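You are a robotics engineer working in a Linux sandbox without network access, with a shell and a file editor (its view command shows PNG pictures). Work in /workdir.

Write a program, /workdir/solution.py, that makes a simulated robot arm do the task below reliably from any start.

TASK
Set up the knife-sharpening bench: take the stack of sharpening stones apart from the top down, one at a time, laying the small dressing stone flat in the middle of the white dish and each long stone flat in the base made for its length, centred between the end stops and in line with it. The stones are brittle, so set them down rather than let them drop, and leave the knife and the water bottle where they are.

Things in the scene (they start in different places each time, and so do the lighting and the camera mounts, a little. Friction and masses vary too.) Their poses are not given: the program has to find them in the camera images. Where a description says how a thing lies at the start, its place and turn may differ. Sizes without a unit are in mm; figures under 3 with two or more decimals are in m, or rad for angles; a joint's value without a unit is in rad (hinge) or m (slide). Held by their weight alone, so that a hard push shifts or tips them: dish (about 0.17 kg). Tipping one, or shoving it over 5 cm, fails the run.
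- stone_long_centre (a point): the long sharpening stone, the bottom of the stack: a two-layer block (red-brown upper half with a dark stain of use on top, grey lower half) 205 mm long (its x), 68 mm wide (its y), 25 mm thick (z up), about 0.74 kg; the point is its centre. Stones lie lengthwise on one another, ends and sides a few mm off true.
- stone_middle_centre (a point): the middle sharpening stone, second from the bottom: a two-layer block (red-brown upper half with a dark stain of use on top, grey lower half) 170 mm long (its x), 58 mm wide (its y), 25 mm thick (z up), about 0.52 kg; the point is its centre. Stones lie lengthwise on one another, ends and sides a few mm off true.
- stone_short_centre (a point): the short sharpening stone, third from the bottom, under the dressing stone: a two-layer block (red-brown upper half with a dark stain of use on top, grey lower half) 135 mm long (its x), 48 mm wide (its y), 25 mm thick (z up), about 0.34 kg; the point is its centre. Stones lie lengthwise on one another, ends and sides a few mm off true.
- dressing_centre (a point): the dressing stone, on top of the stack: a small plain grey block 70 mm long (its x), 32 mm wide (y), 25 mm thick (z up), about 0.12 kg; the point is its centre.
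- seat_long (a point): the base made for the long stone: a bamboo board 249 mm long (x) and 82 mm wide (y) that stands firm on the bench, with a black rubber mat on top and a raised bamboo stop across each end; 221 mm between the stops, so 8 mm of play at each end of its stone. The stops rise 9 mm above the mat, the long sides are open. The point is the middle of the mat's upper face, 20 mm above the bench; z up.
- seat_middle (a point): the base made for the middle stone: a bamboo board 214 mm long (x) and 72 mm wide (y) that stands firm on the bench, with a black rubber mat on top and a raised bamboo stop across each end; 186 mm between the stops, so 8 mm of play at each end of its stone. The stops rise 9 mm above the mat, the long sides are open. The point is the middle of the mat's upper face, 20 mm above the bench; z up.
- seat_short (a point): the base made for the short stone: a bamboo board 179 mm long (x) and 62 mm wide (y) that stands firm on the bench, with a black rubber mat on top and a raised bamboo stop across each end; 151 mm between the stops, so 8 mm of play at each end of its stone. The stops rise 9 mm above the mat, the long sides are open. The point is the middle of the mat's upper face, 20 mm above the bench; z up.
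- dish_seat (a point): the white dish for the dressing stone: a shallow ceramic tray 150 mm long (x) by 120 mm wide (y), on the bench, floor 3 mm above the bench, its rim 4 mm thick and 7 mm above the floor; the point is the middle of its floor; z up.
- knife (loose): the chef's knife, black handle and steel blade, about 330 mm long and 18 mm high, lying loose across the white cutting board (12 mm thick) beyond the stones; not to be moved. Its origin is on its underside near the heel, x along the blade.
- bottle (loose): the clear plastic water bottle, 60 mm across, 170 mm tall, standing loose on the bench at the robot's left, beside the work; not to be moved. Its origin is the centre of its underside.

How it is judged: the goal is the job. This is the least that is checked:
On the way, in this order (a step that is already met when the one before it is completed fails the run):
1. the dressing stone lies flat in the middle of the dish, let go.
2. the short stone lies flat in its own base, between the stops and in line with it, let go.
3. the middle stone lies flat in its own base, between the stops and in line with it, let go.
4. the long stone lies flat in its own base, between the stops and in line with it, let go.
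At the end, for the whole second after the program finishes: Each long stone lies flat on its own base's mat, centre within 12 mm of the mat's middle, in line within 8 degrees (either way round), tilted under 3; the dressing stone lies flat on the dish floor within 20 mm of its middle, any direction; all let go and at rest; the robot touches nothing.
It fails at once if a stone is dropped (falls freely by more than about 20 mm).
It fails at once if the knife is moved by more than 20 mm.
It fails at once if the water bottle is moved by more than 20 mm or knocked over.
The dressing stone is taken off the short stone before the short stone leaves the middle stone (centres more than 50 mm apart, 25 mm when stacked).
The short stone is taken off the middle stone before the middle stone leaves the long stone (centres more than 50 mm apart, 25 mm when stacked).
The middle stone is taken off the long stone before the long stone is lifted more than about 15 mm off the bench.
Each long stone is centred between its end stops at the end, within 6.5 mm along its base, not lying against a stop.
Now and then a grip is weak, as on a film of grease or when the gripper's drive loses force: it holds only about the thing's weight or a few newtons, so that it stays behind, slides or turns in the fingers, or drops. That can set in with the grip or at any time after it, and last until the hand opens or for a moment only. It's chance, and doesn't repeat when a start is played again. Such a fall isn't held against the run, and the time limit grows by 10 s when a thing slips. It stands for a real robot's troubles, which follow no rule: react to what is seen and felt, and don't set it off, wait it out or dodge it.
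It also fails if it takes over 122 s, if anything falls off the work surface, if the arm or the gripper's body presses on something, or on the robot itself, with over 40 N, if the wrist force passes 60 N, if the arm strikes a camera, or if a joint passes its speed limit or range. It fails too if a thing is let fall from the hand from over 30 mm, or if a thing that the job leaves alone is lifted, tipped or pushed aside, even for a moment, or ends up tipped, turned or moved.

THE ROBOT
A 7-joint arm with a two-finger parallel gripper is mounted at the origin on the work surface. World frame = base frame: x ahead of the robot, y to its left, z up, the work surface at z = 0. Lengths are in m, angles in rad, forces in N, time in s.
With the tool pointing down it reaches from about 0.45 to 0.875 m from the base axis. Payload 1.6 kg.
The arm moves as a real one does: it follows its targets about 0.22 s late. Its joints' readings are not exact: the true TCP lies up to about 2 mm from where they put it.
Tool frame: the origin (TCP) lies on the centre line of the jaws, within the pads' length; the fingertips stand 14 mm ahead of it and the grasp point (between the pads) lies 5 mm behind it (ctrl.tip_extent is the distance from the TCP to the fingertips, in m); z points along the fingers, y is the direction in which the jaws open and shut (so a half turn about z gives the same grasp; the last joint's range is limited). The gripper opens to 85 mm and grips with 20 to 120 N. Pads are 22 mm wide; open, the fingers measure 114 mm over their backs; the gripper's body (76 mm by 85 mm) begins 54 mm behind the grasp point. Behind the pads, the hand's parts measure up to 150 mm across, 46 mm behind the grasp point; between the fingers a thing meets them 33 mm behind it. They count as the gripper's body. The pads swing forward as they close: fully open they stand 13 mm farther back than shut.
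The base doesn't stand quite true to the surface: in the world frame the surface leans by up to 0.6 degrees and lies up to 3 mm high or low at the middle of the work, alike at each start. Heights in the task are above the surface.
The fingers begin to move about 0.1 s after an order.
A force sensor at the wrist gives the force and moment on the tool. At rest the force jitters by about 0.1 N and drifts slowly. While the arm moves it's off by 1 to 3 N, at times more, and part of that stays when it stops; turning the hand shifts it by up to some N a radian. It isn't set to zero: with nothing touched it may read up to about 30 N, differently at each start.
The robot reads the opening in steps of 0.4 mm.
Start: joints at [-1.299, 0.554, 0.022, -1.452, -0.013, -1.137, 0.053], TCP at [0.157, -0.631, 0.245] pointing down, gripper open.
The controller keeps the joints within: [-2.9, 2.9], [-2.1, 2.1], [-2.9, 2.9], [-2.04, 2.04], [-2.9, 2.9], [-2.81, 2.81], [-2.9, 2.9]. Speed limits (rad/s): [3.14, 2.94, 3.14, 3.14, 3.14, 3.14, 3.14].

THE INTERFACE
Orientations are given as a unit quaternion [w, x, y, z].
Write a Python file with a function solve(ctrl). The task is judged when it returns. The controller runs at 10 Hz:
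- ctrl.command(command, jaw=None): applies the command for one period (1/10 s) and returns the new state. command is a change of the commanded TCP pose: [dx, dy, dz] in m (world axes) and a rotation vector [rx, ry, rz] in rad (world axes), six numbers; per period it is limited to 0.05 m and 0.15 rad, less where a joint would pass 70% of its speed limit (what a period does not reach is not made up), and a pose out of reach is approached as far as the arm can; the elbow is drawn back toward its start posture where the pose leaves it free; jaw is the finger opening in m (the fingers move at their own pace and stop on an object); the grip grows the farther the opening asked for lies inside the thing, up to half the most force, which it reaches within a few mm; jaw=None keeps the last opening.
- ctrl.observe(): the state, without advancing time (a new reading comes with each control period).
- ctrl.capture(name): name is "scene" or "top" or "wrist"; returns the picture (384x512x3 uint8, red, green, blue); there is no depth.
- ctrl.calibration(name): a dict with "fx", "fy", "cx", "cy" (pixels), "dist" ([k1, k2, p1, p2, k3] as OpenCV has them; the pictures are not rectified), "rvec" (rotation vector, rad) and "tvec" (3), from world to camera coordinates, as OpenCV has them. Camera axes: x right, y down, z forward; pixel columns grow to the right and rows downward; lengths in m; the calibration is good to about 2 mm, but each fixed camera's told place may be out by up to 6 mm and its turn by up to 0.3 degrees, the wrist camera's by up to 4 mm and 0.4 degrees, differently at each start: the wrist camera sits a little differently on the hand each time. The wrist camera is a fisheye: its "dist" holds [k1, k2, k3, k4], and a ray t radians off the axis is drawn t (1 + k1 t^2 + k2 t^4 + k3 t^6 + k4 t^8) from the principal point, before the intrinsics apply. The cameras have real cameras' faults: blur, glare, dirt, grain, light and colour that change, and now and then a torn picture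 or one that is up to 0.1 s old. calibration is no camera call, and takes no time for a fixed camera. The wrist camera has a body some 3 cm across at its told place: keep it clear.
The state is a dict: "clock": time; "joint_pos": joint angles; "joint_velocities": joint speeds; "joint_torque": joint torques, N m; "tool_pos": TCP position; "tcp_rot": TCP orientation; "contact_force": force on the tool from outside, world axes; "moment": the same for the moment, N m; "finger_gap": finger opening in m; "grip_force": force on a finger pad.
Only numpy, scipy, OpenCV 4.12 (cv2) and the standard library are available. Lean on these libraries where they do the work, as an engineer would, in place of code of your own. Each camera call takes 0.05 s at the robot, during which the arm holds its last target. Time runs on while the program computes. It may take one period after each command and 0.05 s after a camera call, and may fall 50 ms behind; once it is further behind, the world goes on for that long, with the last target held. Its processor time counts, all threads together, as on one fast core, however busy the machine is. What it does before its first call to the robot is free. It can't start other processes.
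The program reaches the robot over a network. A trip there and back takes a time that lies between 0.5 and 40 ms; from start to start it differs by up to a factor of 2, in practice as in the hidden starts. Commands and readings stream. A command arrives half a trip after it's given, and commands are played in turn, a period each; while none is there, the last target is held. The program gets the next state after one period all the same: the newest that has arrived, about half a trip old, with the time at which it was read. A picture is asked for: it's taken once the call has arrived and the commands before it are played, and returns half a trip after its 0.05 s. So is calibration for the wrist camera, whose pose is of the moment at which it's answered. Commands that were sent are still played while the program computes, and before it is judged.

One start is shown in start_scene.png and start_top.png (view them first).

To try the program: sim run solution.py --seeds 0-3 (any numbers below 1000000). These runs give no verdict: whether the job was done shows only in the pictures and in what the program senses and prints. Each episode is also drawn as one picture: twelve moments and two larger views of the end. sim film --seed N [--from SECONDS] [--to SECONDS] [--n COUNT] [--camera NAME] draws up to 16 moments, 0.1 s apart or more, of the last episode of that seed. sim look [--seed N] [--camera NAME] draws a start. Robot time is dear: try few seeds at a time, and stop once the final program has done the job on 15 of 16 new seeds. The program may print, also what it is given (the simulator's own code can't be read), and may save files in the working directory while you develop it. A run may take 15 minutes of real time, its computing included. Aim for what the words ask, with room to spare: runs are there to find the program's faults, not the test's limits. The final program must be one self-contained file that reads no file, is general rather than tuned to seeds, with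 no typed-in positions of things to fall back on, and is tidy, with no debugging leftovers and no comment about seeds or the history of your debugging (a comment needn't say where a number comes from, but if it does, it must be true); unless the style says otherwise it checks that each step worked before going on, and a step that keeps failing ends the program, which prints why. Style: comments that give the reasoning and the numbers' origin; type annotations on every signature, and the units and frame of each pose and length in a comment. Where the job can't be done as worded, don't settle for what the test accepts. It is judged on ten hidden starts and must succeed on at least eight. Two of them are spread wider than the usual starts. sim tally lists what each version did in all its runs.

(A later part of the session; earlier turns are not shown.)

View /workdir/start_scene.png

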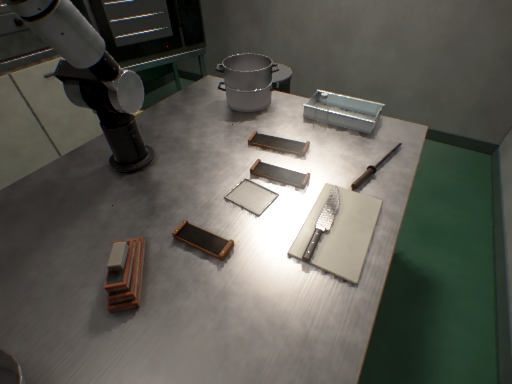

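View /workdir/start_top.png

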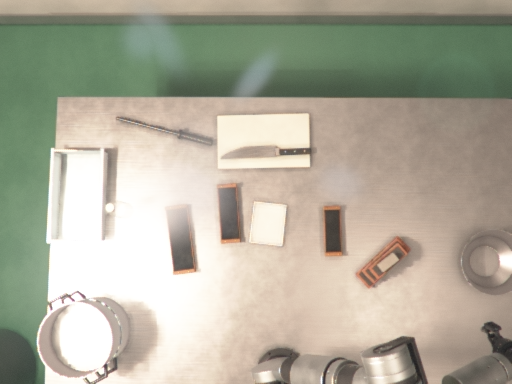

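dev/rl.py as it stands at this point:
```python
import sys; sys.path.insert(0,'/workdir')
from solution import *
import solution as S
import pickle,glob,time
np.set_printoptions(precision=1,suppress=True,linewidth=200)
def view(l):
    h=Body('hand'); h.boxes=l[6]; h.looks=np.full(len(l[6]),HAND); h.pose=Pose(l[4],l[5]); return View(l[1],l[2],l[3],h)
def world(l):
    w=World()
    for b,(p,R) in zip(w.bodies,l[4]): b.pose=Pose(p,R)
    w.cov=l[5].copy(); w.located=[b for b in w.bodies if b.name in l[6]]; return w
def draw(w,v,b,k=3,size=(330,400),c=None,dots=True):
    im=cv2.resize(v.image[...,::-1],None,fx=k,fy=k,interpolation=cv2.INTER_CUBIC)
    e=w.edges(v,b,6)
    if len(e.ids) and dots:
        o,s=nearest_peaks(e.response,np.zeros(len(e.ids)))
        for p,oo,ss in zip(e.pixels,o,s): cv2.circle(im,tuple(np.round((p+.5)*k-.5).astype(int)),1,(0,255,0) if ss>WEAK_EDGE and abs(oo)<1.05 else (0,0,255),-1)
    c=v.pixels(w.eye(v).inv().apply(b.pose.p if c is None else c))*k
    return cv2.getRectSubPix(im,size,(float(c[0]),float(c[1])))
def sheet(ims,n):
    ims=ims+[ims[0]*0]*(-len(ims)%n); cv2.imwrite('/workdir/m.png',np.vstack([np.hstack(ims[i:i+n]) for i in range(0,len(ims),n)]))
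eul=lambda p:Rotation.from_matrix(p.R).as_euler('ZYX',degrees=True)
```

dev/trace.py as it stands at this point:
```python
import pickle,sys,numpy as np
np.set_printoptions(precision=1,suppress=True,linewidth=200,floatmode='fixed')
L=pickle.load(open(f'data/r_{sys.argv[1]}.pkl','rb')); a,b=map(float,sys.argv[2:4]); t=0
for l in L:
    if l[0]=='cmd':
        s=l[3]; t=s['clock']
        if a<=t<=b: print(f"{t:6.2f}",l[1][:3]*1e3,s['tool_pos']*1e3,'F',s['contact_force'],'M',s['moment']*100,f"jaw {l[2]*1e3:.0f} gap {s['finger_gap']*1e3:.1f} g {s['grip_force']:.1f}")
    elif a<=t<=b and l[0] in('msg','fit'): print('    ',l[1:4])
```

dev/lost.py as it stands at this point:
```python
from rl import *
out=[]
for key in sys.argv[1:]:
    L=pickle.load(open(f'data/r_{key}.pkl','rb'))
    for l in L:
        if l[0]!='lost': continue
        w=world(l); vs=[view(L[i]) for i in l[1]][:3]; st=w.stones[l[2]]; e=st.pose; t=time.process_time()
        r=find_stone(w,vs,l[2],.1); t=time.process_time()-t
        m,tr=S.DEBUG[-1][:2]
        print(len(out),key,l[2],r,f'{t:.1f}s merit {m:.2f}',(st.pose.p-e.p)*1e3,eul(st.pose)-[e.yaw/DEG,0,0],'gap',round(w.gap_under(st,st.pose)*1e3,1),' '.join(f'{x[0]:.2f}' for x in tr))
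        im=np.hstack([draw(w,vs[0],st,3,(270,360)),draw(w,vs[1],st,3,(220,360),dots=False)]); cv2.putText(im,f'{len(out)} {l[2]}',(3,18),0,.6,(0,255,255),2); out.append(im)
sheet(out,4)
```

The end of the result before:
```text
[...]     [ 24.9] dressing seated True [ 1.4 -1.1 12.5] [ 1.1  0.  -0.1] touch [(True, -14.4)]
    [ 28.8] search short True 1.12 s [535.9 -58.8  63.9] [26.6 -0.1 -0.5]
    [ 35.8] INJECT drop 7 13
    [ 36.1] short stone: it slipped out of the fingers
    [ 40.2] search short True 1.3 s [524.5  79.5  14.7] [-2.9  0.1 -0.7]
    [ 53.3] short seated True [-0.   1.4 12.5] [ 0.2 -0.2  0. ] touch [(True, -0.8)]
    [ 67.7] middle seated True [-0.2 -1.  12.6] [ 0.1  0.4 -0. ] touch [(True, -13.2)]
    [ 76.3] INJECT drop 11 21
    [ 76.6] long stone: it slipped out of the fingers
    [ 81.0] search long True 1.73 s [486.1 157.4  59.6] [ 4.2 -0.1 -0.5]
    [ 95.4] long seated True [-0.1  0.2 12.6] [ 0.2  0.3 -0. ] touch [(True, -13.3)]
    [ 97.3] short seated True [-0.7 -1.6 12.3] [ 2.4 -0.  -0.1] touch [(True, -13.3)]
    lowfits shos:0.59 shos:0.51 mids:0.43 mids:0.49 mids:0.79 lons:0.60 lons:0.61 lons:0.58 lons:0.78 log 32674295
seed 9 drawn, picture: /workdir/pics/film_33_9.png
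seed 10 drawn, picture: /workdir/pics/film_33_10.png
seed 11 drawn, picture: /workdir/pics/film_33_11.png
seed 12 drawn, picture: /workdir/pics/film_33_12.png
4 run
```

```bash
cd /workdir; export OMP_NUM_THREADS=1; cat > dev/fits.py <<'E'
from rl import *
out=[]; nm=sys.argv[1]; n=int(sys.argv[2])
for key in sys.argv[3:]:
    L=pickle.load(open(f'data/r_{key}.pkl','rb')); k=0
    for l in L:
        if l[0]!='fit' or not any(x in l[2] for x in nm.split(',')) or len(l[1])>1: continue
        v=view(L[l[1][0]]); w=world(l); b=[b for b in w.bodies if b.name==l[2]][0]
        if v.hand.pose.p[2]<.17: continue
        k+=1
        if k>n: break
        a=draw(w,v,b,5,(300,560)); p0=b.pose; sd=np.sqrt(np.diag(w.cov)[w.slot(b)])*1e3
        for x,(p,R) in zip(w.bodies,l[7]): x.pose=Pose(p,R)
        print(key,l[2],round(l[3],2),p0.p*1e3,eul(p0),b.pose.p*1e3,eul(b.pose),sd)
        out.append(np.hstack([a,draw(w,v,b,5,(300,560))])); cv2.putText(out[-1],f'{key} {l[2]} {l[3]:.2f}',(3,18),0,.6,(0,255,255),2)
sheet(out[:12],3)
E
python dev/fits.py "short st,dressing" 4 73576291 32674295; sim film --seed 11 --from 47 --to 54 --n 8 --camera wrist; python dev/trace.py 73576291 49.5 53.5
```

View /workdir/m.png

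View /workdir/pics/film_33_11.png

```text
73576291 short stone 0.75 [425.8 171.8  64.4] [15.  -0.2  0.1] [429.6 183.1  63.7] [17.6 -0.2  0.1] [ 9.   8.6  1.4  2.2  3.1 68.2]
73576291 dressing stone 0.95 [428.9 181.6  87.9] [16.5  0.   0.2] [433.9 173.6  87.7] [15.4  0.   0.1] [ 5.5  4.5  1.1  2.   2.6 57.8]
73576291 dressing stone 0.95 [ 470.3 -115.6   15.2] [1.2 0.  0.1] [ 472.  -114.1   15. ] [ 3.4 -0.   0.2] [ 4.4  3.5  1.5  9.   9.1 39.1]
73576291 short stone 0.54 [430.  183.2  62.9] [17.6 -0.   0.1] [430.  183.2  62.9] [17.6 -0.   0.1] [ 1.9  1.9  1.5  2.   2.5 18. ]
32674295 short stone 0.59 [529.2 -52.   64.8] [20.   0.1  0.3] [529.2 -44.8  63.1] [25.7  0.1  0.4] [ 9.   8.7  1.4  2.5  3.1 68.2]
32674295 dressing stone 0.98 [529.1 -46.2  88. ] [23.4 -0.   0.4] [531.6 -59.4  87.9] [28.9 -0.   0.4] [ 5.5  4.6  1.   2.1  2.8 57.8]
32674295 dressing stone 1.0 [ 488.  -331.6   14.6] [-7.8  0.2  0.3] [ 489.1 -332.9   14.4] [-6.8  0.3  0.3] [ 4.4  3.5  1.7  9.   9.1 39.1]
32674295 short stone 0.51 [529.4 -45.6  63.3] [25.9  0.   0.4] [529.4 -45.6  63.3] [25.9  0.   0.4] [ 1.9  1.9  1.5  2.   2.6 18.1]
picture: /workdir/pics/part_0_11.png
 49.59 [-0.4 -0.8 -8.1] [412.9 292.1 117.8] F [-5.2  8.4 -8.0] M [88.3  7.2 11.8] jaw 13 gap 22.4 g 59.1
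 49.69 [-0.3 -0.7 -6.8] [412.8 292.0 112.1] F [-5.2  7.4 -8.6] M [93.5  5.0 11.6] jaw 13 gap 22.4 g 59.1
 49.79 [-0.1 -0.3 -2.9] [412.5 291.2 104.8] F [-4.8  8.1 -9.3] M [96.2  1.3 10.2] jaw 13 gap 22.4 g 59.1
 49.89 [ 0.0  0.0 -3.6] [412.4 290.2  98.5] F [-4.5  7.9 -9.8] M [99.5 -0.8 10.2] jaw 13 gap 22.4 g 59.1
 49.99 [ 0.0  0.0 -6.7] [412.4 289.8  94.1] F [-4.6  8.1 -9.8] M [96.4 -3.9 11.0] jaw 13 gap 22.4 g 59.1
 50.09 [ 0.0  0.0 -3.6] [411.9 289.7  90.0] F [-4.1  8.0 -9.2] M [93.4 -4.6  9.0] jaw 13 gap 22.4 g 59.1
 50.19 [0.0 0.0 0.0] [411.4 290.4  85.1] F [ -3.8   8.7 -10.6] M [98.3 -3.6  8.8] jaw 13 gap 22.4 g 59.1
 50.29 [0.0 0.0 0.0] [411.8 290.9  81.7] F [-4.1  8.1 -9.4] M [97.8 -5.2 12.0] jaw 13 gap 22.4 g 59.1
 50.39 [0.0 0.0 0.0] [411.8 290.7  80.1] F [-4.8  7.8 -9.6] M [95.4 -5.1  9.4] jaw 13 gap 22.4 g 59.1
 50.49 [0.0 0.0 0.0] [411.8 290.4  79.1] F [-4.1  7.9 -9.8] M [96.3 -4.8 11.4] jaw 13 gap 22.4 g 59.1
 50.59 [0.0 0.0 0.0] [411.7 290.1  78.5] F [-4.5  8.1 -9.6] M [96.2 -4.2  9.4] jaw 13 gap 22.4 g 59.1
 50.69 [0.0 0.0 0.0] [411.8 290.2  78.5] F [-4.5  8.6 -9.6] M [95.7 -4.4 11.0] jaw 13 gap 22.4 g 59.1
 50.79 [ 0.0  0.0 -1.0] [411.9 290.3  78.6] F [-4.8  8.1 -9.4] M [94.3 -5.4 10.5] jaw 13 gap 22.4 g 59.1
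 50.89 [ 0.0  0.0 -1.0] [412.0 290.3  78.5] F [-4.9  8.0 -9.3] M [97.0 -5.5  9.0] jaw 13 gap 22.4 g 59.1
 50.99 [ 0.0  0.0 -1.0] [411.9 290.2  78.0] F [-4.3  7.6 -9.6] M [96.4 -4.1 10.7] jaw 13 gap 22.4 g 59.1
 51.09 [ 0.0  0.0 -0.5] [411.7 290.1  77.2] F [-4.4  7.8 -9.6] M [93.9 -4.5  9.8] jaw 13 gap 22.4 g 59.1
 51.19 [ 0.0  0.0 -0.5] [411.8 289.9  76.5] F [-4.9  7.7 -8.4] M [74.6 -5.9  9.5] jaw 13 gap 22.4 g 59.2
 51.29 [ 0.0  0.0 -0.5] [411.8 289.7  75.9] F [-4.6  7.5 -7.6] M [52.6 -6.9  9.0] jaw 13 gap 22.4 g 59.2
 51.39 [ 0.0  0.0 -0.5] [411.9 289.5  75.6] F [-4.7  6.9 -6.4] M [27.6 -6.2  5.1] jaw 13 gap 22.4 g 59.3
 51.49 [0.0 0.0 1.5] [411.9 289.4  75.2] F [-5.3  6.5 -5.6] M [-0.3 -8.0  5.2] jaw 13 gap 22.4 g 59.4
 51.59 [0.0 0.0 0.0] [411.9 289.4  75.1] F [-4.9  6.0 -5.1] M [-12.7  -8.9   7.5] jaw 27 gap 22.4 g 59.4
 51.69 [0.0 0.0 0.0] [412.0 290.4  74.9] F [-4.2  8.5 -6.3] M [52.7 -8.1 15.0] jaw 27 gap 27.4 g 0.3
 51.79 [0.0 0.0 0.0] [412.1 291.0  75.0] F [-4.5  8.1 -5.8] M [40.4  1.4 10.5] jaw 27 gap 27.4 g 0.0
 51.89 [0.1 0.9 1.0] [412.1 290.8  75.2] F [-4.8  8.2 -5.8] M [40.6  1.0 10.4] jaw 27 gap 27.4 g 0.0
 51.99 [0.3 2.2 2.5] [412.0 290.7  75.5] F [-4.8  8.2 -5.9] M [40.2  0.8 11.0] jaw 27 gap 27.4 g 0.0
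 52.09 [0.4 3.2 3.6] [411.5 290.8  76.5] F [-5.1  8.3 -6.5] M [41.4  1.7  9.6] jaw 27 gap 27.4 g 0.0
 52.19 [0.4 3.6 4.1] [411.7 292.6  78.7] F [-4.4  8.1 -6.4] M [40.6  0.3 10.6] jaw 27 gap 27.4 g 0.0
 52.29 [0.4 3.6 4.1] [412.3 295.7  81.8] F [-4.7  7.5 -5.6] M [41.5  0.6  9.3] jaw 27 gap 27.4 g 0.0
 52.39 [0.4 3.2 3.6] [412.8 299.1  85.6] F [-5.1  8.3 -5.8] M [42.1  3.2 11.2] jaw 27 gap 27.4 g 0.0
 52.49 [0.3 2.2 2.5] [413.2 302.6  89.3] F [-5.1  7.8 -6.9] M [42.0  1.2 10.6] jaw 27 gap 27.4 g 0.0
 52.59 [0.1 0.9 1.0] [413.6 305.6  92.7] F [-5.0  8.7 -5.9] M [41.0  2.0 11.2] jaw 27 gap 27.4 g 0.0
 52.69 [0.0 0.0 3.6] [413.9 307.8  95.2] F [-4.1  7.9 -6.1] M [41.6  1.6 10.8] jaw 27 gap 27.4 g 0.0
 52.79 [0.0 0.0 9.4] [413.9 308.9  97.5] F [-4.7  7.7 -5.5] M [43.1  0.2 10.2] jaw 27 gap 27.4 g 0.0
 52.89 [ 0.0  0.0 13.2] [413.8 309.3 101.9] F [-4.8  7.9 -5.9] M [44.1  1.4 11.5] jaw 27 gap 27.4 g 0.0
 52.99 [ 0.0  0.0 15.2] [413.9 309.5 110.2] F [-5.6  8.4 -6.7] M [43.6  0.1 11.1] jaw 27 gap 27.4 g 0.0
 53.09 [ 0.0  0.0 15.2] [414.1 309.9 121.9] F [-5.0  8.1 -6.7] M [43.1  1.2 11.1] jaw 27 gap 27.4 g 0.0
 53.19 [ 0.0  0.0 13.2] [414.3 310.2 135.7] F [-6.1  7.5 -6.2] M [42.8  0.7  9.5] jaw 27 gap 27.4 g 0.0
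 53.29 [0.0 0.0 9.4] [414.4 310.4 149.7] F [-4.5  8.0 -6.3] M [41.6  0.8 11.8] jaw 27 gap 27.4 g 0.0
 53.39 [0.0 0.0 3.6] [414.4 310.5 162.2] F [-4.9  8.4 -4.9] M [40.3  0.6 10.1] jaw 27 gap 27.4 g 0.0
 53.49 [-0.1 -0.6  0.0] [414.4 310.4 171.3] F [-5.6  8.2 -5.5] M [40.3  2.0 11.6] jaw 85 gap 27.4 g 0.0
```

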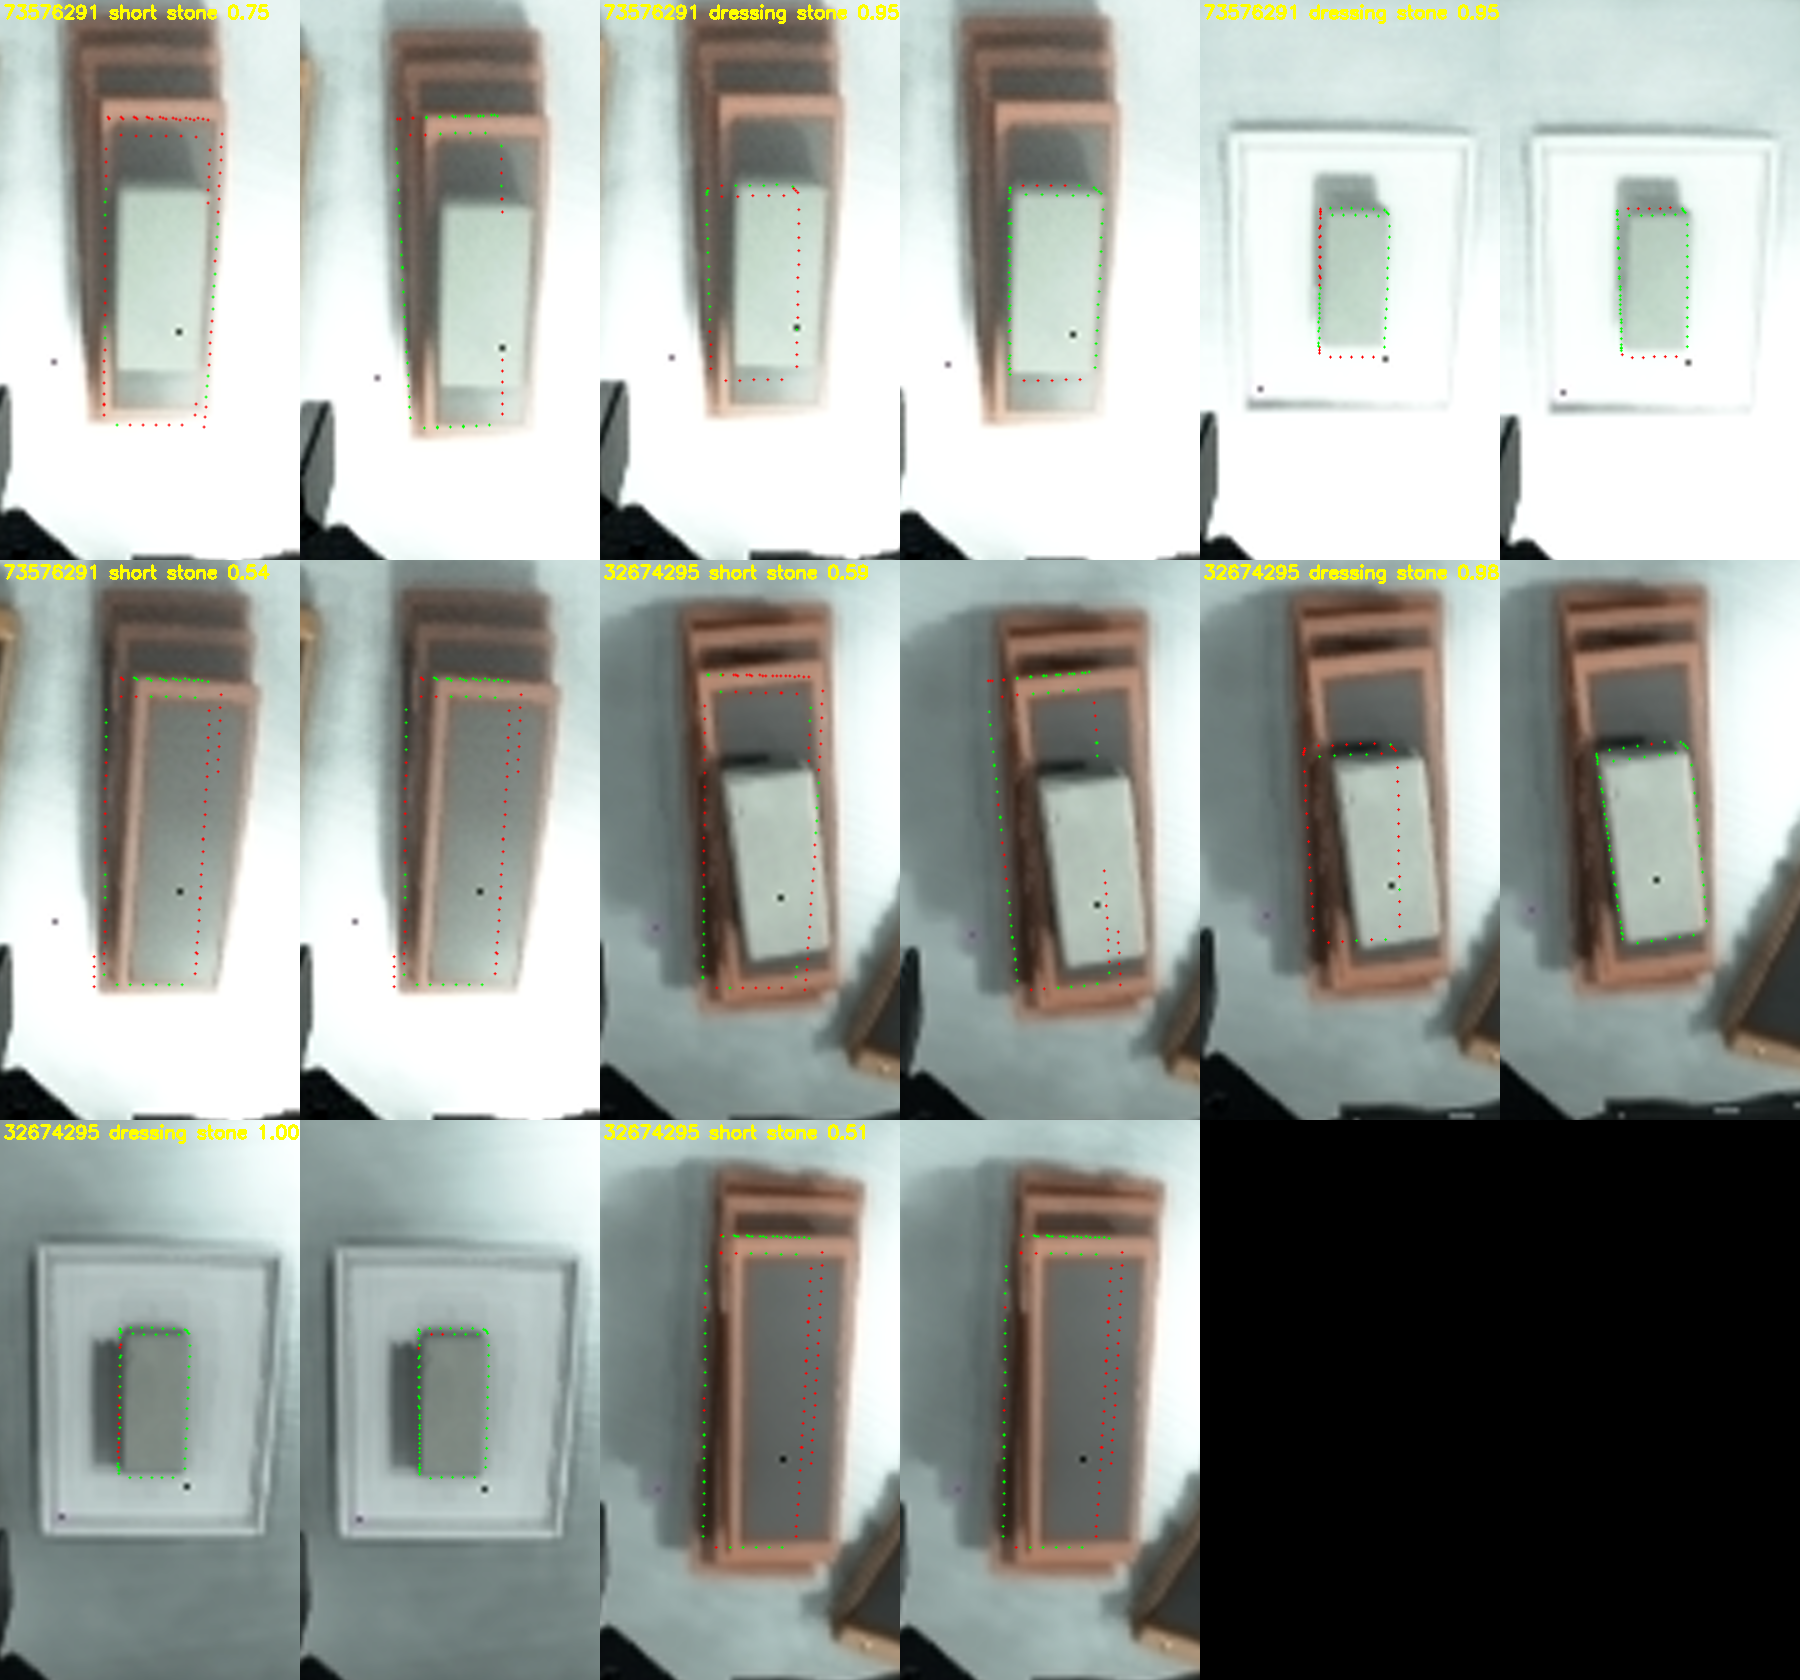

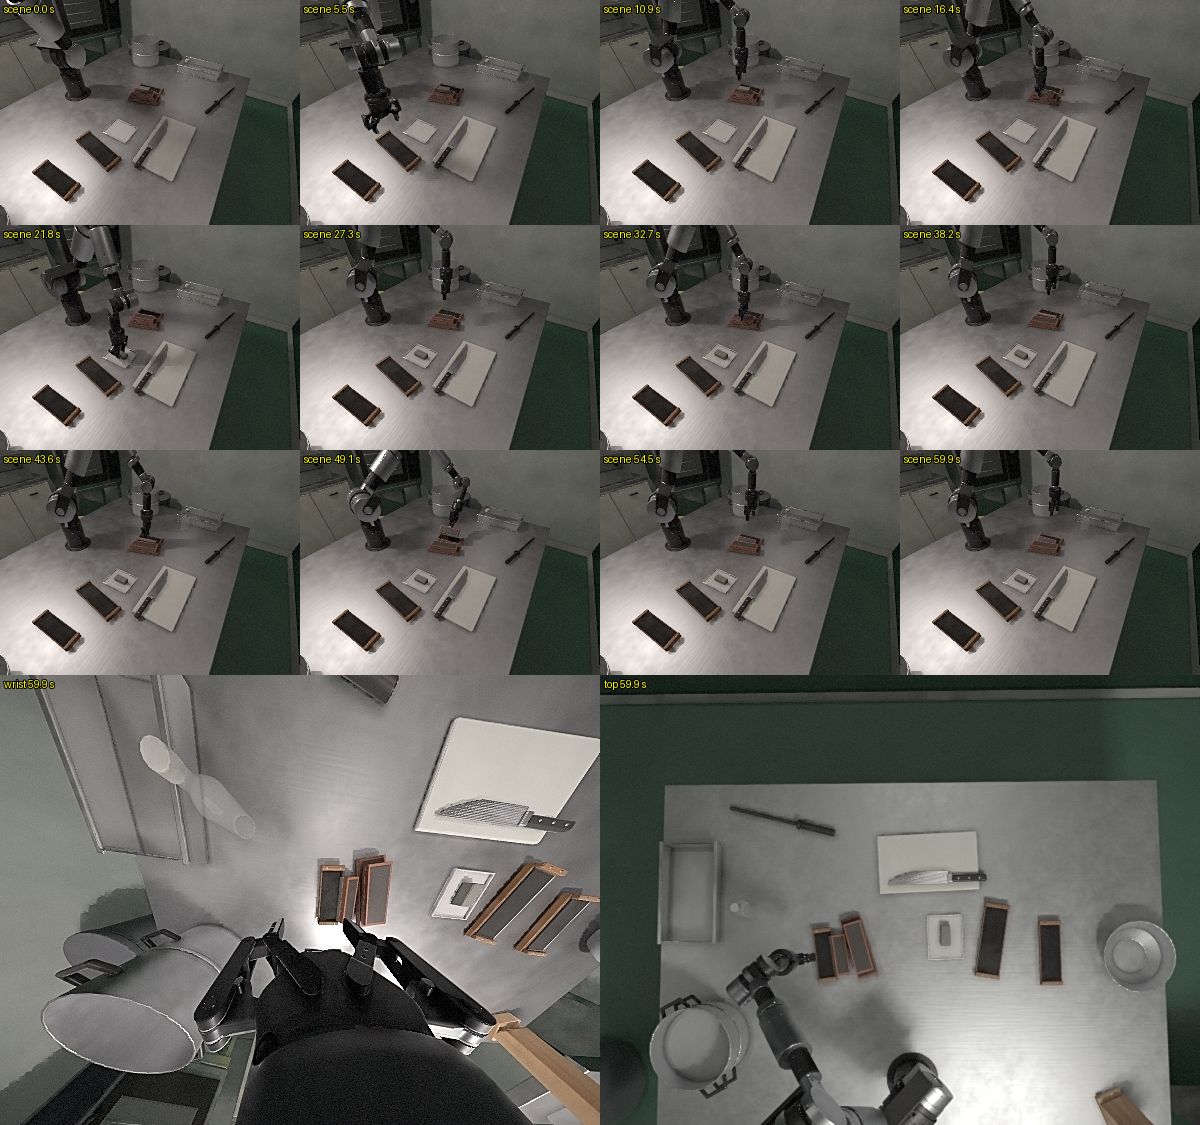

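```bash
cd /workdir; export OMP_NUM_THREADS=1; cat > dev/t9.py <<'E'
from rl import *
rng=np.random.default_rng(1); O=[]
for f in sorted(glob.glob('data/r_*.pkl')):
    L=pickle.load(open(f,'rb')); F=[l for l in L if l[0]=='fit']
    s=[l for l in F if l[2]=='short stone'][0]; d=[l for l in F if l[2]=='dressing stone'][0]
    if s[1]!=d[1]: continue
    def post(l):
        w=world(l)
        for x,(p,R) in zip(w.bodies,l[7]): x.pose=Pose(p,R)
        return w
    ref=post(d).stones['dressing'].pose; v=view(L[s[1][0]]); r=[]
    for k in range(8):
        w=world(s); w.rng=np.random.default_rng(k); sh=np.r_[rng.normal(size=2)*.004*(k>0),0,0,0,rng.normal()*.04*(k>0)]
        for b in w.stones.values(): b.pose=b.pose.nudged(sh)
        q=w.fit([v],w.stones['dressing'],.72); r.append((round(q,2),round(separation(ref,w.stones['dressing'].pose)*1e3)))
    P=[ref]
    for n in ('short','middle','long'):
        c=[l for l in F if l[2]==n+' stone' and l is not s and l[3]>.8 and len(l[1])==1 and L[l[1][0]][4][2]>.14]
        P.append(post(c[0]).stones[n].pose if c else None)
    o=[]
    for a,b in zip([world(s).stack.pose]+P[:-1],P):
        if a and b: x=a.inv()@b; o+=[np.r_[x.p[:2]*1e3,(x.yaw/DEG+90)%180-90]]
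    print(f[7:15],r,*o)
E
python dev/t9.py; python - <<'E'
import pickle,numpy as np
for f in ('19328285','80978287','32674295','91498893'):
    C=[l for l in pickle.load(open(f'data/r_{f}.pkl','rb')) if l[0]=='cmd']; F=np.array([l[3]['contact_force'][2] for l in C]); F-=F[0]
    print(f,[(round(C[i][3]['clock'],1),round(F[i]),'grip' if C[i-4][3]['grip_force']<5 else 'set') for i in range(1,len(F)-1) if F[i]>6 and F[i]>=F[i-1] and F[i]>F[i+1]])
E
```

```text
07756897 [(0.9, 2), (0.9, 2), (0.9, 2), (0.9, 2), (0.88, 2), (0.88, 2), (0.9, 2), (0.9, 2)] [-0.5  4.2  5.4] [ 2.7  0.5 -0.6] [ 2.3 -1.6 -2.4] [ 1.3  1.2 -4. ]
08040769 [(0.95, 0), (0.97, 0), (0.91, 0), (0.92, 0), (0.92, 0), (0.92, 0), (0.92, 0), (0.92, 0)] [-3.3 -7.6  1.3] [-5.4  0.9 -0.5]
19328285 [(0.89, 1), (0.89, 1), (0.83, 1), (0.89, 1), (0.89, 1), (0.89, 1), (0.89, 1), (0.89, 1)] [ 4.2 -4.3  0.7] [-4.8 -0.4 -2.3] [-3.8 -0.9  3.1] [-0.8  0.1 -4.2]
19411960 [(0.9, 1), (0.9, 1), (0.9, 1), (0.94, 1), (0.9, 1), (0.9, 1), (0.9, 1), (0.94, 1)] [2.9 6.  3.6] [-1.6 -3.8 -2.5] [-1.   2.1 -2.1] [-2.3 -1.1 -0.6]
20205334 [(0.91, 2), (0.91, 2), (0.92, 3), (0.88, 2), (0.86, 2), (0.91, 2), (0.89, 2), (0.89, 1)] [-8.  -7.8  0.3] [4.8 2.5 1.8] [ 0.4 -0.8 -1.4] [3.1 2.7 0.9]
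21855689 [(0.92, 1), (0.68, 25), (0.89, 4), (0.92, 1), (0.92, 1), (0.91, 1), (0.89, 1), (0.89, 1)] [-1.9 -9.6  7.3] [ 0.7 -2.8 -1.6] [ 0.1 -2.1 -3.9] [ 0.5  3.4 -1.9]
32674295 [(0.97, 1), (0.97, 1), (0.97, 2), (0.97, 2), (0.97, 1), (0.97, 1), (0.97, 1), (0.97, 2)] [-0.3 -7.7  8.9] [ 65.1 223.7 -29.9] [  59.2 -228.8   26.6] [-5.7  3.7 -2.9]
37703338 [(0.86, 1), (0.86, 1), (0.86, 1), (0.88, 1), (0.88, 1), (0.88, 1), (0.86, 1), (0.86, 1)] [-4.8 -0.2  0.9] [-0.5 -1.  -2.6] [ 5.3 -1.2  0.1] [ 4.3 -0.1 -0.5]
59249895 [(0.8, 2), (0.8, 2), (0.82, 2), (0.82, 3), (0.8, 2), (0.82, 3), (0.84, 2), (0.8, 2)] [1.2 5.3 2.7] [-3.2 -1.9 -1.3] [ 0.7 -2.3 -3.5] [ 0.3  0.7 -2.4]
62207891 [(0.92, 1), (0.94, 1), (0.94, 2), (0.88, 1), (0.96, 3), (0.96, 3), (0.96, 2), (0.94, 2)] [1.9 3.1 5.3] [3.8 1.  0.4] [-3.2 -1.4 -3.8] [-1.7 -1.  -2. ]
66429959 [(0.94, 2), (0.96, 2), (0.96, 2), (0.96, 2), (0.96, 2), (0.94, 2), (0.97, 2), (0.97, 2)] [-0.3 -1.1  2.8] [ 4.2 -1.5 -2.7] [ 1.2 -1.7  3.2] [-5.  -0.5 -3.5]
73576291 [(0.92, 2), (0.92, 2), (0.92, 2), (0.92, 2), (0.92, 2), (0.92, 2), (0.92, 2), (0.92, 2)] [ 8.4 -0.3  0.4]
80978287 [(0.9, 1), (0.9, 2), (0.9, 1), (0.9, 1), (0.9, 2), (0.9, 1), (0.9, 1), (0.9, 2)] [-1.9  2.2 -0.3] [ 5.8  1.3 -1.3] [ 2.1 -1.3 -1.6] [ 3.  -3.1  1.7]
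81448963 [(0.86, 2), (0.86, 2), (0.86, 2), (0.86, 2), (0.86, 2), (0.86, 2), (0.86, 2), (0.86, 2)] [1.6 1.4 0.9] [ 4.7 -4.6  0.9] [-4.1  3.6  2.8] [ 5.4 -3.2 -2.6]
83182336 [(0.86, 4), (0.86, 4), (0.65, 10), (0.86, 5), (0.86, 4), (0.65, 12), (0.85, 4), (0.83, 4)] [2.6 0.9 0.5] [ 3.5 -4.4  1.1] [-4.4  2.2  3.9] [ 5.2 -2.9 -3.2]
90898335 [(0.97, 1), (0.98, 1), (0.98, 1), (0.98, 1), (0.98, 1), (0.98, 1), (0.98, 1), (0.98, 1)] [ 0.3  2.9 -2.5] [-1.4 -0.8  0.9] [-0.8  2.  -0. ] [ 0.7 -3.4 -0.4]
91498893 [(1.0, 0), (1.0, 0), (1.0, 0), (1.0, 0), (1.0, 0), (1.0, 1), (1.0, 0), (1.0, 0)] [ 8.1  3.1 -0.3] [-4.7 -0.4 -1.9] [-1.4  1.8  0.9] [ 0.2 -2.8  3.6]
19328285 [(15.0, 14, 'grip'), (23.1, 7, 'set'), (31.0, 13, 'grip'), (37.6, 9, 'set'), (45.5, 13, 'grip'), (45.8, 11, 'set'), (57.7, 14, 'grip'), (65.3, 9, 'set'), (72.9, 15, 'grip'), (85.2, 7, 'grip'), (91.3, 7, 'set')]
80978287 [(15.5, 15, 'grip'), (15.7, 13, 'grip'), (23.5, 10, 'set'), (31.7, 16, 'grip'), (46.9, 16, 'grip'), (59.2, 11, 'grip'), (73.1, 16, 'grip'), (73.3, 16, 'grip'), (86.7, 12, 'grip')]
32674295 [(22.8, 15, 'set'), (33.6, 10, 'grip'), (45.7, 15, 'grip'), (51.3, 7, 'set'), (58.8, 13, 'grip'), (59.0, 13, 'grip'), (65.9, 17, 'set'), (73.4, 10, 'grip'), (86.5, 14, 'set'), (93.6, 12, 'set')]
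91498893 [(23.0, 8, 'set'), (36.3, 11, 'grip'), (36.7, 8, 'set'), (52.3, 7, 'grip'), (59.1, 12, 'set'), (67.1, 7, 'grip'), (67.3, 9, 'grip')]
```

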